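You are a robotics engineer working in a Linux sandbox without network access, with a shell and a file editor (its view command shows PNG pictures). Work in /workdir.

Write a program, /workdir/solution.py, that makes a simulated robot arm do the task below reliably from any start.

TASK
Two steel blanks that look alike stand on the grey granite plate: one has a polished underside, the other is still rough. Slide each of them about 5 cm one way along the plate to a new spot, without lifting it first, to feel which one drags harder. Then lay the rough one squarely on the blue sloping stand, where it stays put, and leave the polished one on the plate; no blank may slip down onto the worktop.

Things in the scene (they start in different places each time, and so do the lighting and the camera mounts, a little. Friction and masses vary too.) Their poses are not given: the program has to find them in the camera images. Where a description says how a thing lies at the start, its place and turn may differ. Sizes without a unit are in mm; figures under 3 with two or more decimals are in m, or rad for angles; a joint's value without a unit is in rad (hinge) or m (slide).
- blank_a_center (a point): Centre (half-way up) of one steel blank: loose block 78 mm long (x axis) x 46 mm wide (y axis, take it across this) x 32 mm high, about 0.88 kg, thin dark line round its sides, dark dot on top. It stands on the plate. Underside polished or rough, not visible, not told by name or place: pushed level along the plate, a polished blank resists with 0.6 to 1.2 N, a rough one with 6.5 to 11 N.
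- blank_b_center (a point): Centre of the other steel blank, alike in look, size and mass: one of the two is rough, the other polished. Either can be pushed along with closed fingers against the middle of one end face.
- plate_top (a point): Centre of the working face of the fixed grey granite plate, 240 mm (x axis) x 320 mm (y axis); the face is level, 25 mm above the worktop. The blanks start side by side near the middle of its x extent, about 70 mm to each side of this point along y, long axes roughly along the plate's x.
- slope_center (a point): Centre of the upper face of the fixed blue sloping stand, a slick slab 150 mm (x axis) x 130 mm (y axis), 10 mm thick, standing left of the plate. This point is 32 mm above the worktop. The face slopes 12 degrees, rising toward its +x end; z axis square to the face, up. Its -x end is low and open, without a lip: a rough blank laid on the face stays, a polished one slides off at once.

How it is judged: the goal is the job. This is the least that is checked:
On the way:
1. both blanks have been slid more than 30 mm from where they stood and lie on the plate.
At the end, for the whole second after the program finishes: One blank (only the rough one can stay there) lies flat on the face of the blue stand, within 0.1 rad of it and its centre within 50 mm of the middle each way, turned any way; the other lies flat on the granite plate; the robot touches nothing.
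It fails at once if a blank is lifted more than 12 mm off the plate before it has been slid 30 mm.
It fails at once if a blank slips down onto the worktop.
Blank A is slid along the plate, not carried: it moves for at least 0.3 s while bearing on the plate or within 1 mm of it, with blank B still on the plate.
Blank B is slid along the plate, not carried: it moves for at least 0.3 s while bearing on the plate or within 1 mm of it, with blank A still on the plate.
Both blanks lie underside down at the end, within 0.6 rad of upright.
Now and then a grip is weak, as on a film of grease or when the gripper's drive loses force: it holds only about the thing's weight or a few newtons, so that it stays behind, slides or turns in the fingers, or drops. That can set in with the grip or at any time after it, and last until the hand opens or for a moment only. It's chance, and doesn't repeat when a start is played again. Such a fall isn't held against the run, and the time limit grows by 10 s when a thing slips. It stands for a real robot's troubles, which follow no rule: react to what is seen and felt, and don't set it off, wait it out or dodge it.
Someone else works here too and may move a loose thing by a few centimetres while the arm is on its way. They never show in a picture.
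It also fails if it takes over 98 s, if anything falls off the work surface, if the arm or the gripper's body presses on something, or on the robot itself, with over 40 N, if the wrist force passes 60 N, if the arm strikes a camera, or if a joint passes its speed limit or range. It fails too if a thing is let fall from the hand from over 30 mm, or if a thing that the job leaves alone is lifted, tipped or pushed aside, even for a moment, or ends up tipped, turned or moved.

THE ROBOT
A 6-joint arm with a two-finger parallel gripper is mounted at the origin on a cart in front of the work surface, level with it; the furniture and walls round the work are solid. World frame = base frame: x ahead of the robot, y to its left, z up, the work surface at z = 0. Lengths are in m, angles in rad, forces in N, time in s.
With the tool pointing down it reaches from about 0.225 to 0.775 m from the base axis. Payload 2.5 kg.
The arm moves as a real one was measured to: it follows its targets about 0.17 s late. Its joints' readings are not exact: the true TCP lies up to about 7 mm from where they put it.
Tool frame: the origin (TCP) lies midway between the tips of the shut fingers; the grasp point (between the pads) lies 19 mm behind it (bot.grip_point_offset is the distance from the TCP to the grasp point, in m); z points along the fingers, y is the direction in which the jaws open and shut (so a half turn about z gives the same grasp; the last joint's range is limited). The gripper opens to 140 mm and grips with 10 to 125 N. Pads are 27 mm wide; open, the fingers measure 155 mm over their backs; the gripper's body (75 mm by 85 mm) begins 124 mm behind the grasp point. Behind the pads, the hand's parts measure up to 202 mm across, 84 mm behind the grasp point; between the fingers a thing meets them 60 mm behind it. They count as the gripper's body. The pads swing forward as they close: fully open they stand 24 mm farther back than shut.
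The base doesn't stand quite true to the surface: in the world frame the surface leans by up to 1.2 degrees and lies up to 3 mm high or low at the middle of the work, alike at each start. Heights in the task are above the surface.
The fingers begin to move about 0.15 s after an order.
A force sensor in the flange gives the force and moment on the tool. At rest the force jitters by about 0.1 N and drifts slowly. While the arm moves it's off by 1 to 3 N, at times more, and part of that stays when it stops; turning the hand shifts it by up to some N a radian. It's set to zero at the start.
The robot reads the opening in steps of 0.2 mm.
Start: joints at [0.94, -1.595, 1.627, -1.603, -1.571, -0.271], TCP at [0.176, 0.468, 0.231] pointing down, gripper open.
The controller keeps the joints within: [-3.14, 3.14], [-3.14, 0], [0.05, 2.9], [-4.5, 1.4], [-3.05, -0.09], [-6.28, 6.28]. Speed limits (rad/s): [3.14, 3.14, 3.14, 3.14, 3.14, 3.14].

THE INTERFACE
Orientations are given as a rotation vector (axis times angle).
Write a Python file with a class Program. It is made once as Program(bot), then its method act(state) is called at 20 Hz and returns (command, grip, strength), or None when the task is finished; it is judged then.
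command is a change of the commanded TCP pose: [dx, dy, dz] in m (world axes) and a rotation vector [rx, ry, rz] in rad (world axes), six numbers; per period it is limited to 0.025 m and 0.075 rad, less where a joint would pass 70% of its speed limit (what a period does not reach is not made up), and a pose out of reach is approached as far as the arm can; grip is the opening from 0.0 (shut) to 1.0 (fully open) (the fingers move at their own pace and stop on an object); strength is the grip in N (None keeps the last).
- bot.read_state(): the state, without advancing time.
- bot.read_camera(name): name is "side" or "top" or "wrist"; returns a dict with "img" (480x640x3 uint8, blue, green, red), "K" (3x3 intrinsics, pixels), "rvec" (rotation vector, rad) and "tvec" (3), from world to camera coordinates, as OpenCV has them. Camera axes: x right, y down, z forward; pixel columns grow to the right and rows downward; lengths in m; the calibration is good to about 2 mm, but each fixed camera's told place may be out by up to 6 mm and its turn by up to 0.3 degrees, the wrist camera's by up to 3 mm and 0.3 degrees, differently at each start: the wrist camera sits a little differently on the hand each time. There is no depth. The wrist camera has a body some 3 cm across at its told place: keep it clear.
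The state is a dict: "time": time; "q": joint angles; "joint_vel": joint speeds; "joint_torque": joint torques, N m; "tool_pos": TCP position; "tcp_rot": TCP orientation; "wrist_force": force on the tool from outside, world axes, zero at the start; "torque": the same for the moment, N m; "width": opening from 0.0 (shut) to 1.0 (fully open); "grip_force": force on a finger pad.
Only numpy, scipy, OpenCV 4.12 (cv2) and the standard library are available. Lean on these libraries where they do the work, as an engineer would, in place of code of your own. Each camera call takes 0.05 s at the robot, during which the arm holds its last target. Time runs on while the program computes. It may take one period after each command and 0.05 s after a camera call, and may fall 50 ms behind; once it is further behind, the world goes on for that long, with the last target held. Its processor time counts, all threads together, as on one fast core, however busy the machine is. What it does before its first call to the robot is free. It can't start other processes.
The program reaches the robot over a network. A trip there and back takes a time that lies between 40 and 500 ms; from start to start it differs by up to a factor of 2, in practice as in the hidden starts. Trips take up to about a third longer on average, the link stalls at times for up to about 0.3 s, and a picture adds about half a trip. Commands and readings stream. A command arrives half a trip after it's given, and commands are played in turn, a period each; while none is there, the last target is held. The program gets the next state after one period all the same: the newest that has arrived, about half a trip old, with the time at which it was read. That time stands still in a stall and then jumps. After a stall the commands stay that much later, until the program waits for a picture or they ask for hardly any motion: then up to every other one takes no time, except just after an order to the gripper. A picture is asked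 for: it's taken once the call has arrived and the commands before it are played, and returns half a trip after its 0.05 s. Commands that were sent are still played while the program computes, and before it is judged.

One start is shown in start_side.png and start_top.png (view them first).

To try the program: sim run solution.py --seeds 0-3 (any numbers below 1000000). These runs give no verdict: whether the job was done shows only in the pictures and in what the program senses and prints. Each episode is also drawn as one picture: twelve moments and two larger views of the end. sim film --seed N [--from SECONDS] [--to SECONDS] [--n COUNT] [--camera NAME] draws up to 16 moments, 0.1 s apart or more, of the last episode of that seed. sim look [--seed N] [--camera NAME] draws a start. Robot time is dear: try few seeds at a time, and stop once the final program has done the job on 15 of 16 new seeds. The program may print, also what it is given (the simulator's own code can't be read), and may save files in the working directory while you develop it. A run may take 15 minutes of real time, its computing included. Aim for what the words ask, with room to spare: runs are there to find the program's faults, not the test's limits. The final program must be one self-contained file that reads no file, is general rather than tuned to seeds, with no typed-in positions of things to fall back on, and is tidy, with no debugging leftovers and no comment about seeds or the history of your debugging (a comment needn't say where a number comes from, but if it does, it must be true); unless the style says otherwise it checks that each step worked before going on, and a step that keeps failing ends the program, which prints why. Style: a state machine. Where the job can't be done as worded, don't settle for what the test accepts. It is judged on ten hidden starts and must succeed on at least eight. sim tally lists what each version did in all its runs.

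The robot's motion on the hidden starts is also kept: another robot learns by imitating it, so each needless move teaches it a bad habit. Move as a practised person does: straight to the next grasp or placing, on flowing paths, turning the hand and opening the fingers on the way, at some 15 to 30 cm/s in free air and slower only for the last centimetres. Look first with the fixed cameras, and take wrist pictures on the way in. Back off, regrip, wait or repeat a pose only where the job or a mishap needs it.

View /workdir/start_side.png

View /workdir/start_top.png

```bash
cd /workdir; ls -la; sim --help; sim run --help; sim look --help; sim film --help; nproc; python3 -V
```

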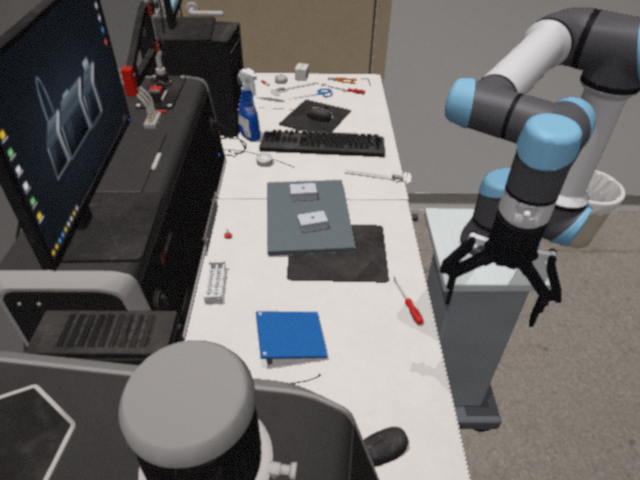

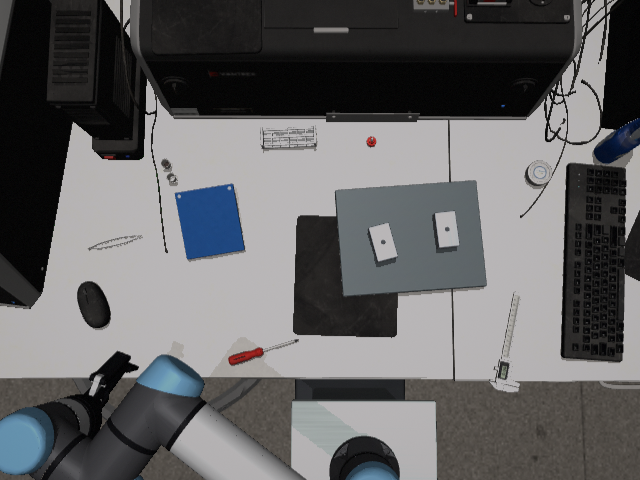

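```text
total 836
drwxr-xr-x  3 agent agent   4096 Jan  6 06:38 .
drwxr-xr-x 23 root  root    4096 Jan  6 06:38 ..
drwxr-xr-x  2 agent agent   4096 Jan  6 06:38 pics
-rw-r--r--  1 agent agent 474740 Jan  1  1970 start_side.png
-rw-r--r--  1 agent agent 366456 Jan  1  1970 start_top.png
usage: sim [-h] {run,look,film,tally} ...

positional arguments:
  {run,look,film,tally}

options:
  -h, --help            show this help message and exit
usage: sim run [-h] [--seeds SEEDS] [--film] program

positional arguments:
  program

options:
  -h, --help     show this help message and exit
  --seeds SEEDS
  --film
usage: sim look [-h] [--seed SEED] [--camera CAMERA]

options:
  -h, --help       show this help message and exit
  --seed SEED
  --camera CAMERA
usage: sim film [-h] [--seed SEED] [--from START] [--to STOP] [--n N]
                [--camera CAMERA]

options:
  -h, --help       show this help message and exit
  --seed SEED
  --from START
  --to STOP
  --n N
  --camera CAMERA
4
Python 3.13.15
```

```bash
cd /workdir; for s in 0 1 2 3; do sim look --seed $s --camera top; done; sim look --seed 0 --camera wrist; sim look --seed 1; ls pics; sim tally
```

```text
picture: /workdir/pics/look_1.png
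picture: /workdir/pics/look_2.png
picture: /workdir/pics/look_3.png
picture: /workdir/pics/look_4.png
picture: /workdir/pics/look_5.png
picture: /workdir/pics/look_6.png
look_1.png
look_2.png
look_3.png
look_4.png
look_5.png
look_6.png
no runs yet
```

```bash
cd /workdir; python3 -c "
import cv2,numpy as np
im=[cv2.imread(f'pics/look_{i}.png') for i in range(1,7)]
print([i.shape for i in im])
im=[cv2.resize(i,(640,480)) for i in im]
cv2.imwrite('m.png',np.vstack([np.hstack(im[:2]),np.hstack(im[2:4]),np.hstack(im[4:])]))"
```

View /workdir/m.png

```text
[(480, 640, 3), (480, 640, 3), (480, 640, 3), (480, 640, 3), (480, 640, 3), (480, 640, 3)]
```

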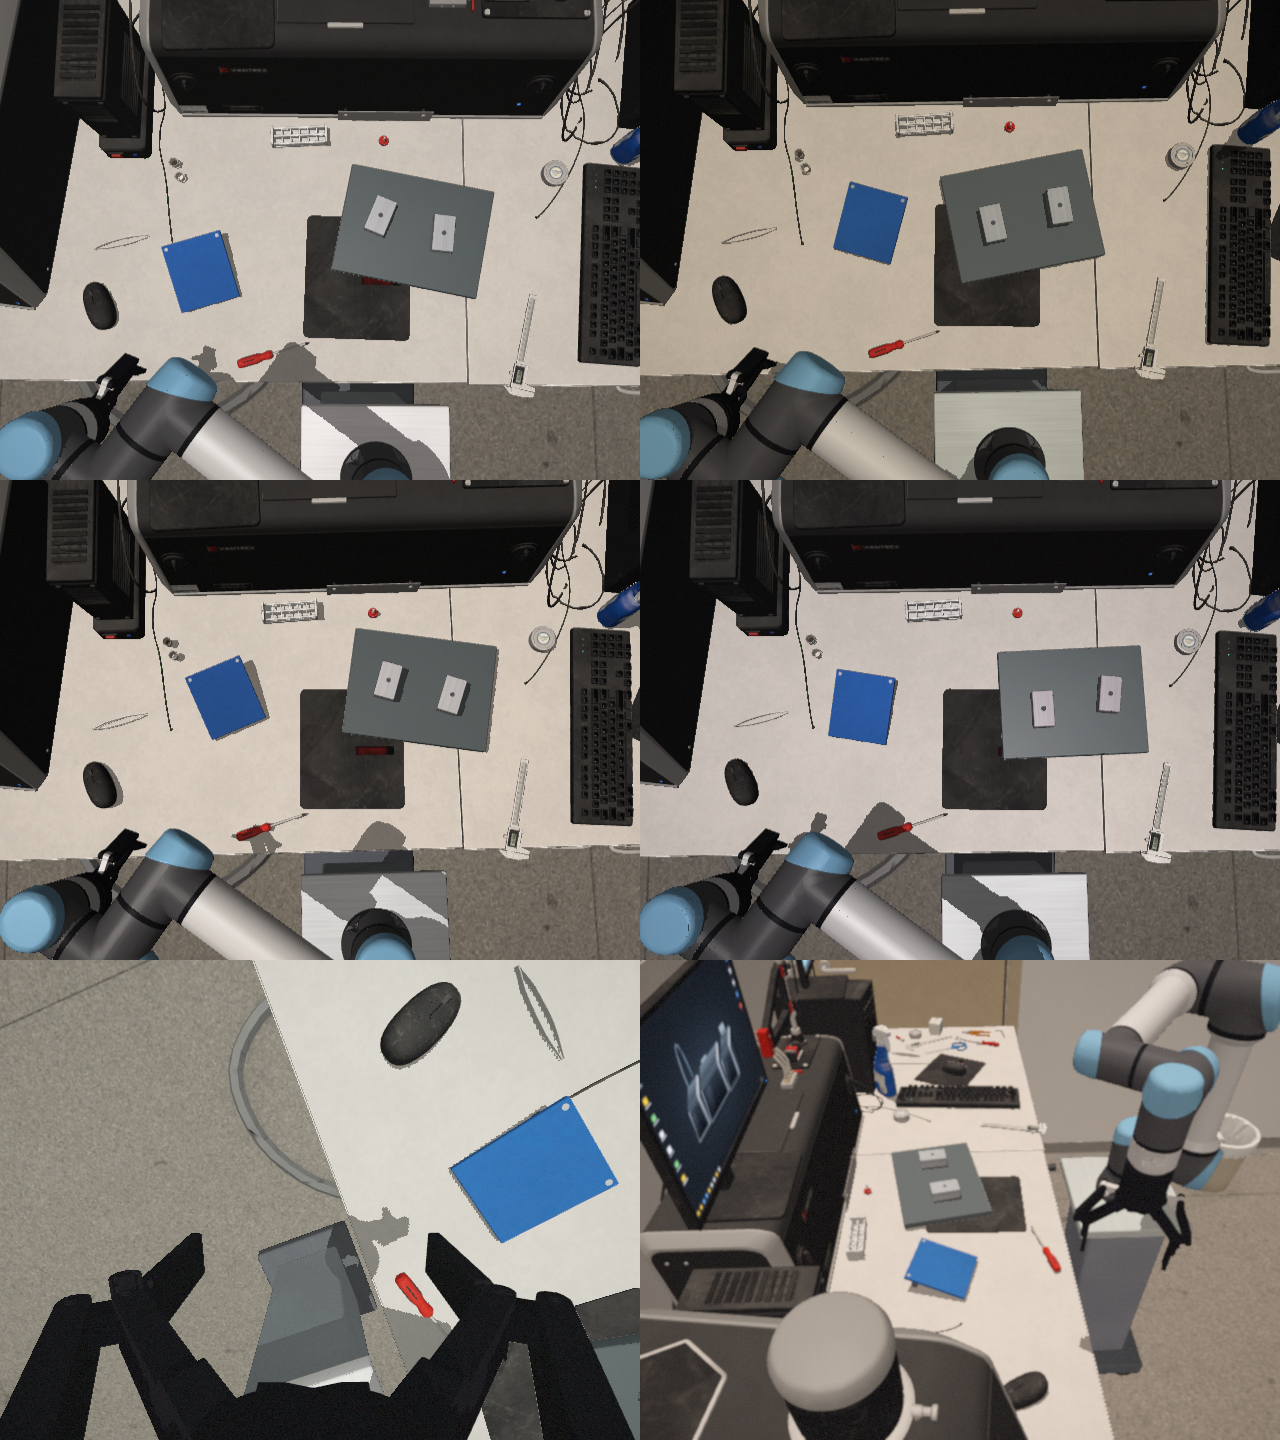

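```bash
cd /workdir; mkdir -p data; cat > probe.py <<'E'
import numpy as np, pickle, os, time
from scipy.spatial.transform import Rotation as R
class Program:
    def __init__(s,bot):
        s.bot=bot
        st=bot.read_state(); print(st, bot.grip_point_offset, [a for a in dir(bot) if a[0]!='_'])
        d={}
        for n in ('top','side','wrist'):
            d[n]=c=bot.read_camera(n); Rm=R.from_rotvec(np.ravel(c['rvec'])).as_matrix()
            p=-Rm.T@np.ravel(c['tvec']); print(n,c.keys(),c['K'].ravel(),p,bot.read_state()['time'])
        T=R.from_rotvec(st['tcp_rot']).as_matrix(); print('tool',T,'cam in tool',T.T@(p-st['tool_pos']),T.T@Rm.T)
        d['st']=st
        pickle.dump(d,open('data/start_%d.pkl'%(time.time_ns()),'wb'))
    def act(s,st): return None
E
sim run probe.py --seeds 0-3; ls data
```

```text
seed 0: ran (2.34 s)
  peaks (forces smoothed over 0.04 s; joint_speed as a share of its limit): {'wrist_N': 0.04, 'joint_speed': 0.0}
  printed:
    {'time': 0.0, 'q': array([ 0.939696, -1.5945  ,  1.627212, -1.6035  , -1.5708  , -0.27132 ]), 'joint_vel': array([ 1.09932676e-03, -3.66808085e-04, -1.79428258e-03, -1.30495299e-03,
           -1.43581611e-03, -4.71477281e-05]), 'joint_torque': array([-1.18545741e-01, -2.22163982e+01, -2.37101321e+01, -2.66275633e+00,
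            5.79672787e-03,  8.67706438e-03]), 'tool_pos': array([0.17603984, 0.46798964, 0.23119296]), 'tcp_rot': array([ 2.58305341e+00,  1.78812766e+00, -1.04635436e-05]), 'wrist_force': array([0., 0., 0.]), 'torque': array([-5.09248747e-05, -7.16529256e-04,  4.33435999e-04]), 'grip_force': 0.0, 'width': 1.0003499999999999} 0.0188 ['MotionError', 'grip_point_offset', 'read_camera', 'read_state']
    top dict_keys(['img', 'K', 'rvec', 'tvec']) [624.44966838   0.         324.50226797   0.         624.44966838
     248.66666134   0.           0.           1.        ] [0.33238122 0.12922446 1.37409545] 0.2417
    side dict_keys(['img', 'K', 'rvec', 'tvec']) [506.34834592   0.         322.24225345   0.         506.34834592
     236.8083033    0.           0.           1.        ] [0.47661963 1.08347371 0.94065185] 0.625
    wrist dict_keys(['img', 'K', 'rvec', 'tvec']) [338.05865297   0.         317.46377642   0.         338.05865297
     242.45555485   0.           0.           1.        ] [0.20563087 0.54036588 0.45446753] 0.9333
    tool [[ 3.52068633e-01  9.35974186e-01 -1.94742009e-06]
     [ 9.35974186e-01 -3.52068633e-01 -8.89019145e-06]
     [-9.00661524e-06  1.30722262e-06 -1.00000000e+00]] cam in tool [ 0.07815836  0.00221533 -0.22327528] [[-8.73274978e-04 -9.71335036e-01 -2.37713031e-01]
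     [ 9.99999534e-01 -9.45850531e-04  1.91252401e-04]
     [-4.10611155e-04 -2.37712754e-01  9.71335410e-01]]
seed 1: ran (2.66 s)
  peaks (forces smoothed over 0.04 s; joint_speed as a share of its limit): {'wrist_N': 0.04, 'joint_speed': 0.0}
  printed:
    {'time': 0.0, 'q': array([ 0.939696, -1.5945  ,  1.6272  , -1.603512, -1.5708  , -0.271296]), 'joint_vel': array([-0.00013395,  0.00050257, -0.00153125, -0.00063693,  0.00199601,
            0.00150897]), 'joint_torque': array([-1.13846878e-01, -2.22448122e+01, -2.36994077e+01, -2.65953841e+00,
            2.97410914e-02,  2.01879953e-02]), 'tool_pos': array([0.1760448 , 0.46799643, 0.23120006]), 'tcp_rot': array([-2.58307859e+00, -1.78809924e+00, -2.51498732e-05]), 'wrist_force': array([0., 0., 0.]), 'torque': array([0.00830498, 0.00553634, 0.00312941]), 'grip_force': 0.0, 'width': 1.0003499999999999} 0.0188 ['MotionError', 'grip_point_offset', 'read_camera', 'read_state']
    top dict_keys(['img', 'K', 'rvec', 'tvec']) [624.44966838   0.         324.50226797   0.         624.44966838
     248.66666134   0.           0.           1.        ] [0.33213567 0.11848214 1.36973824] 0.3
    side dict_keys(['img', 'K', 'rvec', 'tvec']) [506.34834592   0.         322.24225345   0.         506.34834592
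     236.8083033    0.           0.           1.        ] [0.49431589 1.08873594 0.96370752] 0.75
    wrist dict_keys(['img', 'K', 'rvec', 'tvec']) [338.05865297   0.         317.46377642   0.         338.05865297
     242.45555485   0.           0.           1.        ] [0.20562929 0.54036665 0.45446824] 1.2333
    tool [[ 3.52091097e-01  9.35965736e-01  1.22133838e-05]
     [ 9.35965736e-01 -3.52091097e-01  1.04868990e-05]
     [ 1.41156018e-05  7.73896500e-06 -1.00000000e+00]] cam in tool [ 0.07815564  0.00221089 -0.22326706] [[-8.49182470e-04 -9.71329545e-01 -2.37735554e-01]
     [ 9.99999558e-01 -9.20912158e-04  1.90661819e-04]
     [-4.04129019e-04 -2.37735287e-01  9.71329898e-01]]
seed 2: ran (2.73 s)
  peaks (forces smoothed over 0.04 s; joint_speed as a share of its limit): {'wrist_N': 0.04, 'joint_speed': 0.0}
  printed:
    {'time': 0.0, 'q': array([ 0.93972 , -1.594488,  1.627212, -1.6035  , -1.570812, -0.271284]), 'joint_vel': array([-3.56350730e-04, -6.10911684e-04,  1.12578838e-03,  8.07541098e-05,
            1.13186297e-03, -1.35850709e-03]), 'joint_torque': array([-1.18467900e-01, -2.22639124e+01, -2.37109789e+01, -2.66318829e+00,
            7.76288134e-03, -1.55987568e-02]), 'tool_pos': array([0.17603242, 0.46799209, 0.23118718]), 'tcp_rot': array([ 2.58305158e+00,  1.78810346e+00, -2.20864468e-05]), 'wrist_force': array([0., 0., 0.]), 'torque': array([-0.00012749,  0.00120653,  0.00090984]), 'grip_force': 0.0, 'width': 1.0003499999999999} 0.0188 ['MotionError', 'grip_point_offset', 'read_camera', 'read_state']
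    top dict_keys(['img', 'K', 'rvec', 'tvec']) [624.44966838   0.         324.50226797   0.         624.44966838
     248.66666134   0.           0.           1.        ] [0.31855021 0.11129626 1.39876056] 0.325
    side dict_keys(['img', 'K', 'rvec', 'tvec']) [506.34834592   0.         322.24225345   0.         506.34834592
     236.8083033    0.           0.           1.        ] [0.49937084 1.083626   0.95882908] 0.7917
    wrist dict_keys(['img', 'K', 'rvec', 'tvec']) [338.05865297   0.         317.46377642   0.         338.05865297
     242.45555485   0.           0.           1.        ] [0.20563091 0.54036369 0.45447132] 1.2917
    tool [[ 3.52079865e-01  9.35969961e-01  6.61338997e-07]
     [ 9.35969961e-01 -3.52079865e-01 -2.56591227e-05]
     [-2.37833240e-05  9.65305390e-06 -1.00000000e+00]] cam in tool [ 0.07815336  0.00222487 -0.22328598] [[-8.61210999e-04 -9.71338582e-01 -2.37698587e-01]
     [ 9.99999548e-01 -9.32118384e-04  1.85915871e-04]
     [-4.02150481e-04 -2.37698319e-01  9.71338946e-01]]
seed 3: ran (2.33 s)
  peaks (forces smoothed over 0.04 s; joint_speed as a share of its limit): {'wrist_N': 0.04, 'joint_speed': 0.0}
  printed:
    {'time': 0.0, 'q': array([ 0.939708, -1.5945  ,  1.6272  , -1.6035  , -1.570776, -0.271296]), 'joint_vel': array([-0.00065005,  0.00107926,  0.00018686,  0.00043576, -0.00030108,
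           -0.0009397 ]), 'joint_torque': array([-1.36603601e-01, -2.22960026e+01, -2.37158605e+01, -2.63887852e+00,
            1.79879513e-02, -3.09766582e-03]), 'tool_pos': array([0.17603009, 0.46800008, 0.23119886]), 'tcp_rot': array([-2.58305246e+00, -1.78810407e+00,  5.02275914e-06]), 'wrist_force': array([0., 0., 0.]), 'torque': array([-0.00653805,  0.00102404,  0.00498412]), 'grip_force': 0.0, 'width': 1.0003499999999999} 0.0188 ['MotionError', 'grip_point_offset', 'read_camera', 'read_state']
    top dict_keys(['img', 'K', 'rvec', 'tvec']) [624.44966838   0.         324.50226797   0.         624.44966838
     248.66666134   0.           0.           1.        ] [0.3337753  0.11081025 1.39360773] 0.25
    side dict_keys(['img', 'K', 'rvec', 'tvec']) [506.34834592   0.         322.24225345   0.         506.34834592
     236.8083033    0.           0.           1.        ] [0.47630753 1.08113146 0.95566815] 0.6
    wrist dict_keys(['img', 'K', 'rvec', 'tvec']) [338.05865297   0.         317.46377642   0.         338.05865297
     242.45555485   0.           0.           1.        ] [0.20563125 0.54036549 0.4544677 ] 0.925
    tool [[ 3.52079865e-01  9.35969961e-01 -1.42442881e-05]
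     [ 9.35969961e-01 -3.52079865e-01  1.49589867e-05]
     [ 8.98603520e-06 -1.85989838e-05 -1.00000000e+00]] cam in tool [ 0.07815583  0.00222325 -0.22326818] [[-8.61067350e-04 -9.71330784e-01 -2.37730449e-01]
     [ 9.99999537e-01 -9.38710836e-04  2.13400437e-04]
     [-4.30442562e-04 -2.37730155e-01  9.71331142e-01]]
4 run
start_1799217587342899506.pkl
start_1799217587532203584.pkl
start_1799217587608300400.pkl
start_1799217587810219028.pkl
```

```bash
cd /workdir; cat > v.py <<'E'
import pickle,glob,cv2,numpy as np
out=[]
for f in sorted(glob.glob('data/start*')):
    d=pickle.load(open(f,'rb')); c=d['top']
    Rm=cv2.Rodrigues(np.array(c['rvec']))[0]; print(Rm.round(3).ravel())
    z=.04; H=c['K']@np.c_[Rm[:,0],Rm[:,1],Rm[:,2]*z+np.ravel(c['tvec'])]
    s=.001; A=np.array([[0,-s,.8],[-s,0,.55],[0,0,1]])
    o=cv2.warpPerspective(c['img'],H@A,(900,550),flags=cv2.INTER_CUBIC|cv2.WARP_INVERSE_MAP); out.append(o)
cv2.imwrite('m.png',np.vstack([np.hstack(out[:2]),np.hstack(out[2:])]))
E
python3 v.py
```

View /workdir/m.png

```text
[-0.012 -1.     0.008 -0.995  0.012 -0.099  0.098 -0.009 -0.995]
[ 0.003 -1.     0.014 -0.993 -0.004 -0.115  0.115 -0.013 -0.993]
[-0.029 -1.     0.006 -0.993  0.028 -0.112  0.112 -0.009 -0.994]
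[-0.019 -1.     0.017 -0.996  0.018 -0.091  0.091 -0.018 -0.996]
```

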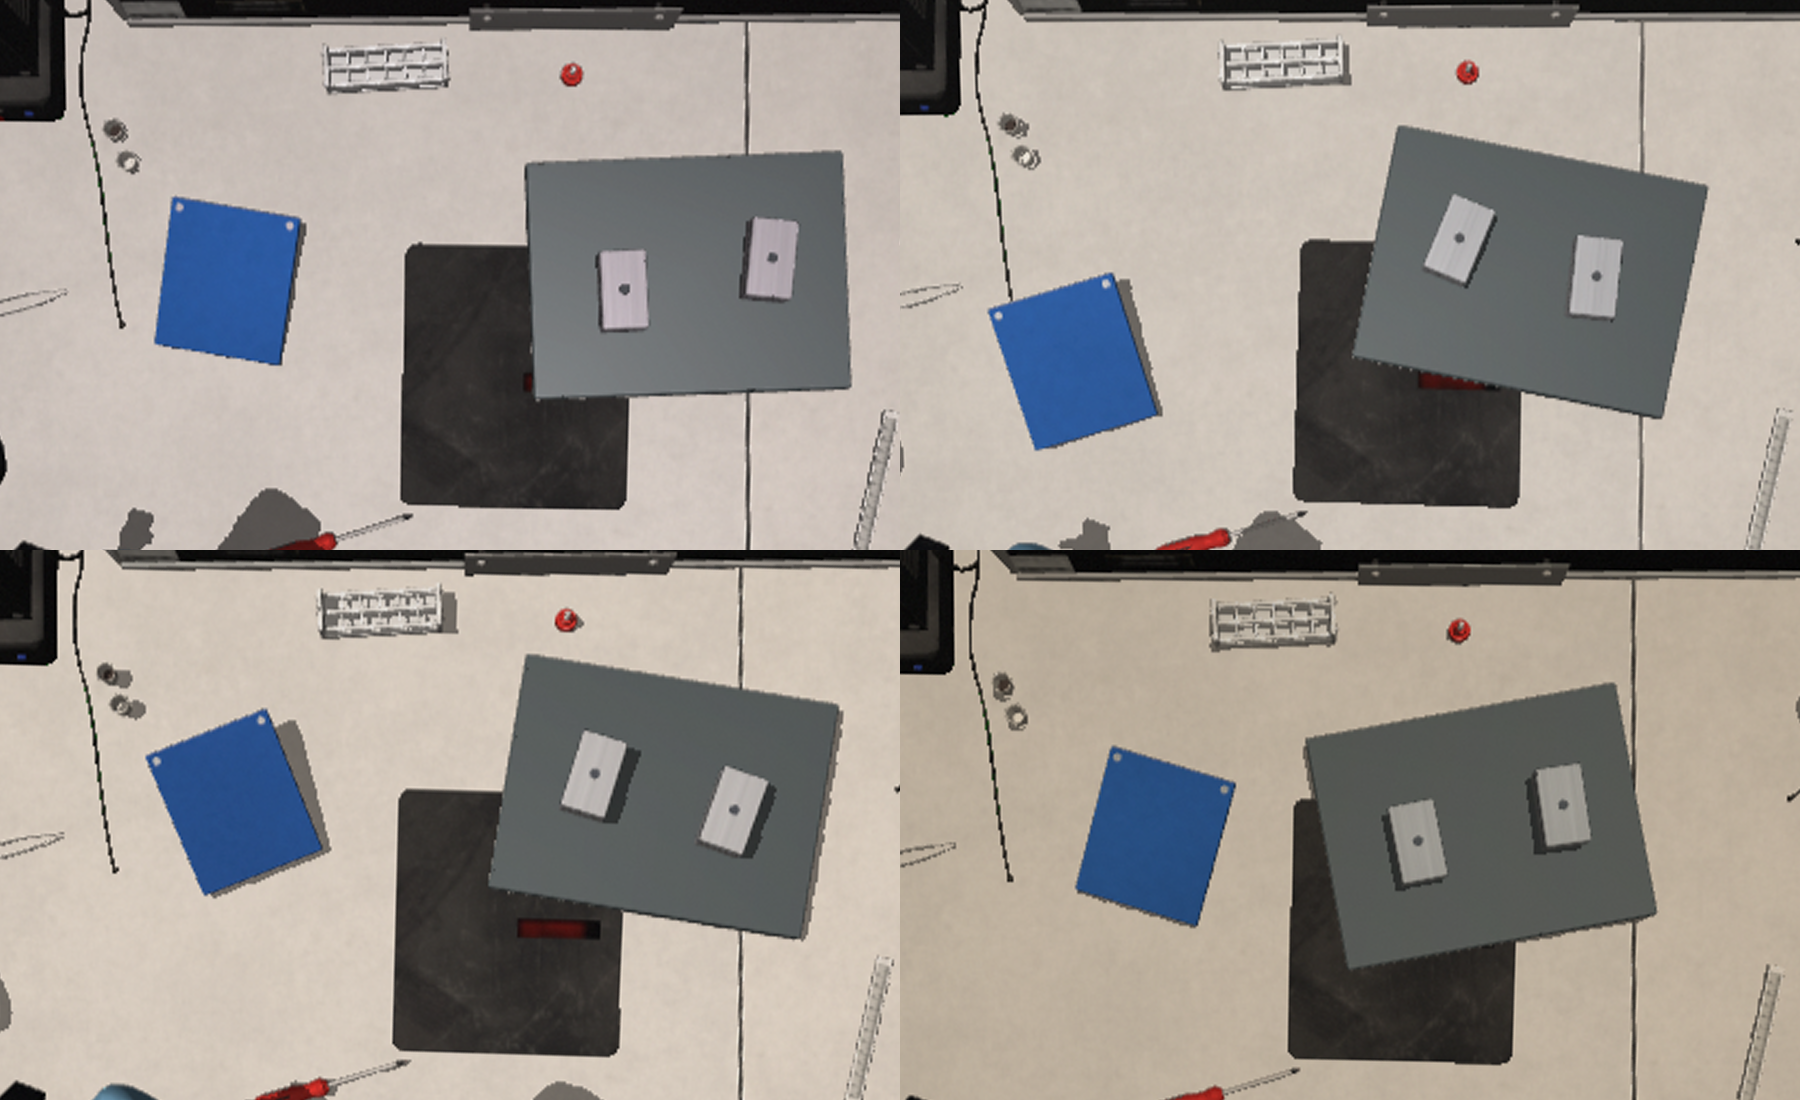

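```bash
cd /workdir; cat > probe2.py <<'E'
import numpy as np, pickle, os, time, cv2
from scipy.spatial.transform import Rotation as R
def down(y): return R.from_euler('z',y)*R.from_euler('x',np.pi)
class Program:
    def __init__(s,bot):
        s.bot=bot; st=bot.read_state(); s.p=st['tool_pos'].copy(); s.r=R.from_rotvec(st['tcp_rot']); s.g=s.run(); s.pics=[]; s.log=[]
    def mv(s,p,r,T,g):
        n=int(T*20); d=np.array(p)-s.p; w=(r*s.r.inv()).as_rotvec()
        u=np.linspace(0,1,n+1); u=np.diff(3*u**2-2*u**3)
        for k in u:
            s.p=s.p+k*d; yield np.r_[k*d,k*w],g,None
        s.r=r
    def pic(s,n): 
        c=s.bot.read_camera(n); c['name']=n; c['st']=s.bot.read_state(); c['cmd']=s.p.copy(); s.pics.append(c)
    def run(s):
        s.pic('top')
        yield from s.mv([.47,.06,.10],down(0),2.5,0); s.pic('wrist')
        for i in range(12): yield np.zeros(6),0,None
        s.pic('wrist')
        yield from s.mv([.47,-.1,.085],down(0),1,0); s.pic('wrist'); s.pic('top'); s.pic('side')
        yield from s.mv([.55,-.1,.085],down(0),1,.55); s.pic('wrist')
        yield from s.mv([.48,.33,.09],R.from_euler('y',-.21)*down(0),2.2,.33); s.pic('wrist')
        pickle.dump((s.pics,s.log),open('data/p2_%d.pkl'%time.time_ns(),'wb'))
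    def act(s,st):
        s.log.append((st,s.p.copy())); return next(s.g,None)
E
sim run probe2.py --seeds 0-1
cat > v.py <<'E'
import pickle,glob,cv2,numpy as np
for i,f in enumerate(sorted(glob.glob('data/p2*'))):
    pics,log=pickle.load(open(f,'rb'))
    im=[p['img'] for p in pics[2:]]
    cv2.imwrite(f'm{i}.png',np.vstack([np.hstack(im[:3]),np.hstack(im[3:6])]))
    for p in pics:
        Rm=cv2.Rodrigues(np.array(p['rvec']))[0]; print(p['name'],p['st']['time'],-Rm.T@p['tvec'],p['st']['tool_pos'],p['cmd'])
    for st,p in log[::4]: print(round(st['time'],2),((st['tool_pos']-p)*1e3).round(1),st['wrist_force'].round(1),round(st['width'],3))
E
python3 v.py
```

View /workdir/m0.png

View /workdir/m1.png

```text
seed 0: ran (11.52 s)
  peaks (forces smoothed over 0.04 s; joint_speed as a share of its limit): {'wrist_N': 1.12, 'joint_speed': 0.23}
seed 1: ran (12.36 s)
  peaks (forces smoothed over 0.04 s; joint_speed as a share of its limit): {'wrist_N': 0.93, 'joint_speed': 0.23}
seed 0 drawn, picture: /workdir/pics/film_6_0.png
seed 1 drawn, picture: /workdir/pics/film_6_1.png
2 run
top 0.2417 [0.33238122 0.12922446 1.37409545] [0.17603512 0.46798599 0.23119176] [0.17603984 0.46798964 0.23119296]
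wrist 3.1167 [0.54391175 0.06527483 0.32516136] [0.46902651 0.06129819 0.10038613] [0.47 0.06 0.1 ]
wrist 4.0917 [0.54815487 0.05778834 0.32327424] [0.47000417 0.06000542 0.10000848] [0.47 0.06 0.1 ]
wrist 5.4667 [ 0.5483925  -0.08922913  0.30949668] [ 0.47001748 -0.09767607  0.08517301] [ 0.47  -0.1    0.085]
top 5.8417 [0.33238122 0.12922446 1.37409545] [ 0.47000324 -0.09996595  0.08500213] [ 0.47  -0.1    0.085]
side 6.1667 [0.47661963 1.08347371 0.94065185] [ 0.46999447 -0.09999735  0.08499659] [ 0.47  -0.1    0.085]
wrist 7.5 [ 0.62163563 -0.10226811  0.3082911 ] [ 0.5482468  -0.10002748  0.08500088] [ 0.55  -0.1    0.085]
wrist 10.125 [0.51214457 0.31994488 0.3244959 ] [0.48020452 0.32848356 0.08994674] [0.48 0.33 0.09]
0.0 [0. 0. 0.] [0. 0. 0.] 1.0
0.45 [-5.3  7.4  2.4] [ 0.2 -0.1  0.1] 1.0
0.66 [-19.2  26.6   8.6] [-0.5  0.7 -0.1] 0.93
0.86 [-33.7  47.   15.1] [ 0.  -0.3  0. ] 0.573
1.06 [-45.4  63.5  20.4] [-0.1  0.9 -0.1] 0.215
1.26 [-55.6  77.9  25.1] [0.4 0.4 0.1] 0.0
1.45 [-63.   88.6  28.5] [ 1.2 -0.9 -0. ] 0.0
1.64 [-66.9  94.4  30.3] [ 2.7 -0.7  1.3] 0.0
1.84 [-66.1  93.5  29.9] [ 2.8 -1.3 -0.2] 0.0
2.05 [-60.4  85.6  27.4] [ 4.5 -2.1  0. ] 0.0
2.26 [-51.5  73.1  23.4] [ 4.4 -2.5  0.4] 0.0
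2.46 [-40.7  57.7  18.5] [ 4.4 -3.5 -0.5] 0.0
2.65 [-27.5  38.9  12.5] [ 5.  -4.2 -0.3] 0.0
3.22 [-0.3  0.4  0.1] [ 4.8 -4.9  0.2] 0.0
3.42 [-0.  0.  0.] [ 4.7 -4.8 -0.1] 0.0
3.62 [0. 0. 0.] [ 4.6 -4.5  0.1] 0.0
4.19 [0.  4.5 0.4] [ 4.2 -4.7  0. ] 0.0
4.39 [ 0.  34.3  3.2] [ 4.5 -4.2 -0. ] 0.0
4.59 [ 0.1 68.   6.4] [ 5.  -3.6 -0.4] 0.0
4.78 [ 0.3 84.4  8. ] [ 4.3 -4.2 -0.4] 0.0
4.99 [ 0.5 68.8  6.5] [ 5.6 -4.7  0.2] 0.0
6.26 [-2.2  0.  -0. ] [ 4.8 -4.5 -0.2] 0.0
6.47 [-17.2   0.    0. ] [ 4.4 -4.5  0. ] 0.0
6.66 [-35.   0.   0.] [ 4.5 -4.4  0.1] 0.219
6.85 [-42.6  -0.1   0.1] [ 4.9 -4.9  0.5] 0.545
7.06 [-34.4  -0.1   0.1] [ 4.3 -4.7  0.2] 0.55
7.62 [-0.  -2.6 -0.1] [ 4.7 -4.5  0. ] 0.55
7.81 [  3.5 -21.7  -0.3] [ 4.8 -4.7 -0.4] 0.55
8.0 [  8.4 -51.6  -0.7] [ 4.5 -5.5 -0.1] 0.333
8.22 [ 12.4 -75.5  -0.9] [ 4.4 -5.2  0.3] 0.33
8.41 [ 15.8 -95.1  -1.1] [ 4.8 -5.7  0.3] 0.33
8.62 [  17.5 -104.1   -1.2] [ 4.8 -6.5 -0.1] 0.33
8.81 [  18.6 -110.    -1.3] [ 5.1 -5.1 -0. ] 0.33
9.0 [  18.5 -108.8   -1.3] [ 4.5 -5.7  1.1] 0.33
9.22 [ 15.9 -93.2  -1.1] [ 4.3 -5.8  0.1] 0.33
9.41 [ 13.2 -77.2  -0.9] [ 4.2 -4.8  1.9] 0.33
9.62 [  8.5 -49.8  -0.6] [ 5.7 -4.7  1.3] 0.33
top 0.3 [0.33213567 0.11848214 1.36973824] [0.17604083 0.4679952  0.23120464] [0.1760448  0.46799643 0.23120006]
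wrist 3.2917 [0.54392171 0.06524956 0.32514979] [0.46934334 0.06086053 0.1002522 ] [0.47 0.06 0.1 ]
wrist 4.3667 [0.54815532 0.05778362 0.32326606] [0.46999459 0.05999726 0.09999517] [0.47 0.06 0.1 ]
wrist 5.8667 [ 0.54837879 -0.08932431  0.30948625] [ 0.47000516 -0.09828666  0.08512052] [ 0.47  -0.1    0.085]
top 6.3167 [0.33213567 0.11848214 1.36973824] [ 0.47000489 -0.09998729  0.08500209] [ 0.47  -0.1    0.085]
side 6.7583 [0.49431589 1.08873594 0.96370752] [ 0.46999717 -0.09999572  0.08499659] [ 0.47  -0.1    0.085]
wrist 8.25 [ 0.6216363  -0.1022727   0.30828299] [ 0.54910409 -0.10000987  0.08496807] [ 0.55  -0.1    0.085]
wrist 10.9167 [0.51222473 0.31970228 0.32448877] [0.4801645  0.32872445 0.08994954] [0.48 0.33 0.09]
0.0 [0. 0. 0.] [0. 0. 0.] 1.0
0.5 [-5.3  7.4  2.4] [ 0.2 -0.1  0.3] 1.0
0.67 [-20.1  27.9   9. ] [-0.3  0.3  0. ] 1.0
0.88 [-39.1  54.3  17.4] [-0.6  0.9 -0.3] 0.737
1.12 [-53.3  74.3  23.9] [-0.8  0.5 -0.1] 0.32
1.3 [-66.6  93.1  30. ] [-1.1  0.2  1.2] 0.007
1.47 [-79.2 111.   35.7] [-0.6  0.8 -0.5] 0.0
1.71 [-76.7 107.9  34.7] [-2.1 -0.6 -0.5] 0.0
1.88 [-80.9 113.9  36.6] [-2.5  0.2  1.1] 0.0
2.12 [-71.8 101.5  32.5] [-3.  -0.2 -0.4] 0.0
2.32 [-63.6  90.   28.8] [-2.2 -0.1  0.5] 0.0
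2.51 [-52.6  74.3  23.8] [-3.8  0.4  0.4] 0.0
2.71 [-36.1  51.   16.3] [-3.5 -1.6  0.3] 0.0
3.39 [-0.2  0.2  0.1] [-4.8  0.1  0. ] 0.0
3.58 [-0.  0.  0.] [-4.9  0.2 -0.2] 0.0
3.8 [-0.  0. -0.] [-4.5  0.3 -0. ] 0.0
4.47 [-0.   4.5  0.4] [-4.6  0.3  0.1] 0.0
4.67 [-0.  34.5  3.2] [-4.8  0.2  0. ] 0.0
4.88 [ 0.  75.1  7.1] [-4.5  0.8 -0. ] 0.0
5.08 [ 0.2 96.2  9. ] [-4.9  1.  -0. ] 0.0
5.27 [ 0.4 86.3  8.1] [-4.3  0.2 -0.7] 0.0
6.87 [-2.2 -0.  -0. ] [-4.8  0.3 -0.1] 0.0
7.07 [-17.3  -0.   -0. ] [-4.8  0.4 -0.1] 0.0
7.26 [-37.9   0.   -0. ] [-5.3 -0.1 -0.2] 0.115
7.45 [-50.6  -0.    0.1] [-5.   0.   0.4] 0.457
7.67 [-44.   -0.1   0.1] [-4.9 -0.9 -0. ] 0.55
8.34 [ 0.1 -2.6 -0.1] [-4.3 -0.3  0. ] 0.55
8.55 [  3.5 -21.8  -0.3] [-4.7  0.1  0.3] 0.55
8.74 [  8.7 -53.7  -0.6] [-4.3 -0.9 -0.3] 0.42
8.93 [ 14.  -85.4  -1. ] [-4.9 -0.8 -0.5] 0.33
9.14 [  17.4 -105.5   -1.2] [-4.4 -0.2  0.3] 0.33
9.34 [  20.1 -120.7   -1.4] [-5.  -1.2 -0.1] 0.33
9.52 [  22.3 -133.2   -1.5] [-5.  -0.3 -0.1] 0.33
9.73 [  21.2 -125.8   -1.5] [-4.3 -0.5  0.1] 0.33
9.93 [  19.8 -116.7   -1.4] [-5.1 -0.2 -0.5] 0.33
10.14 [ 16.3 -96.9  -1.2] [-4.2 -1.   0.2] 0.33
10.33 [ 12.  -70.6  -0.8] [-4.4 -0.4 -0.8] 0.33
```

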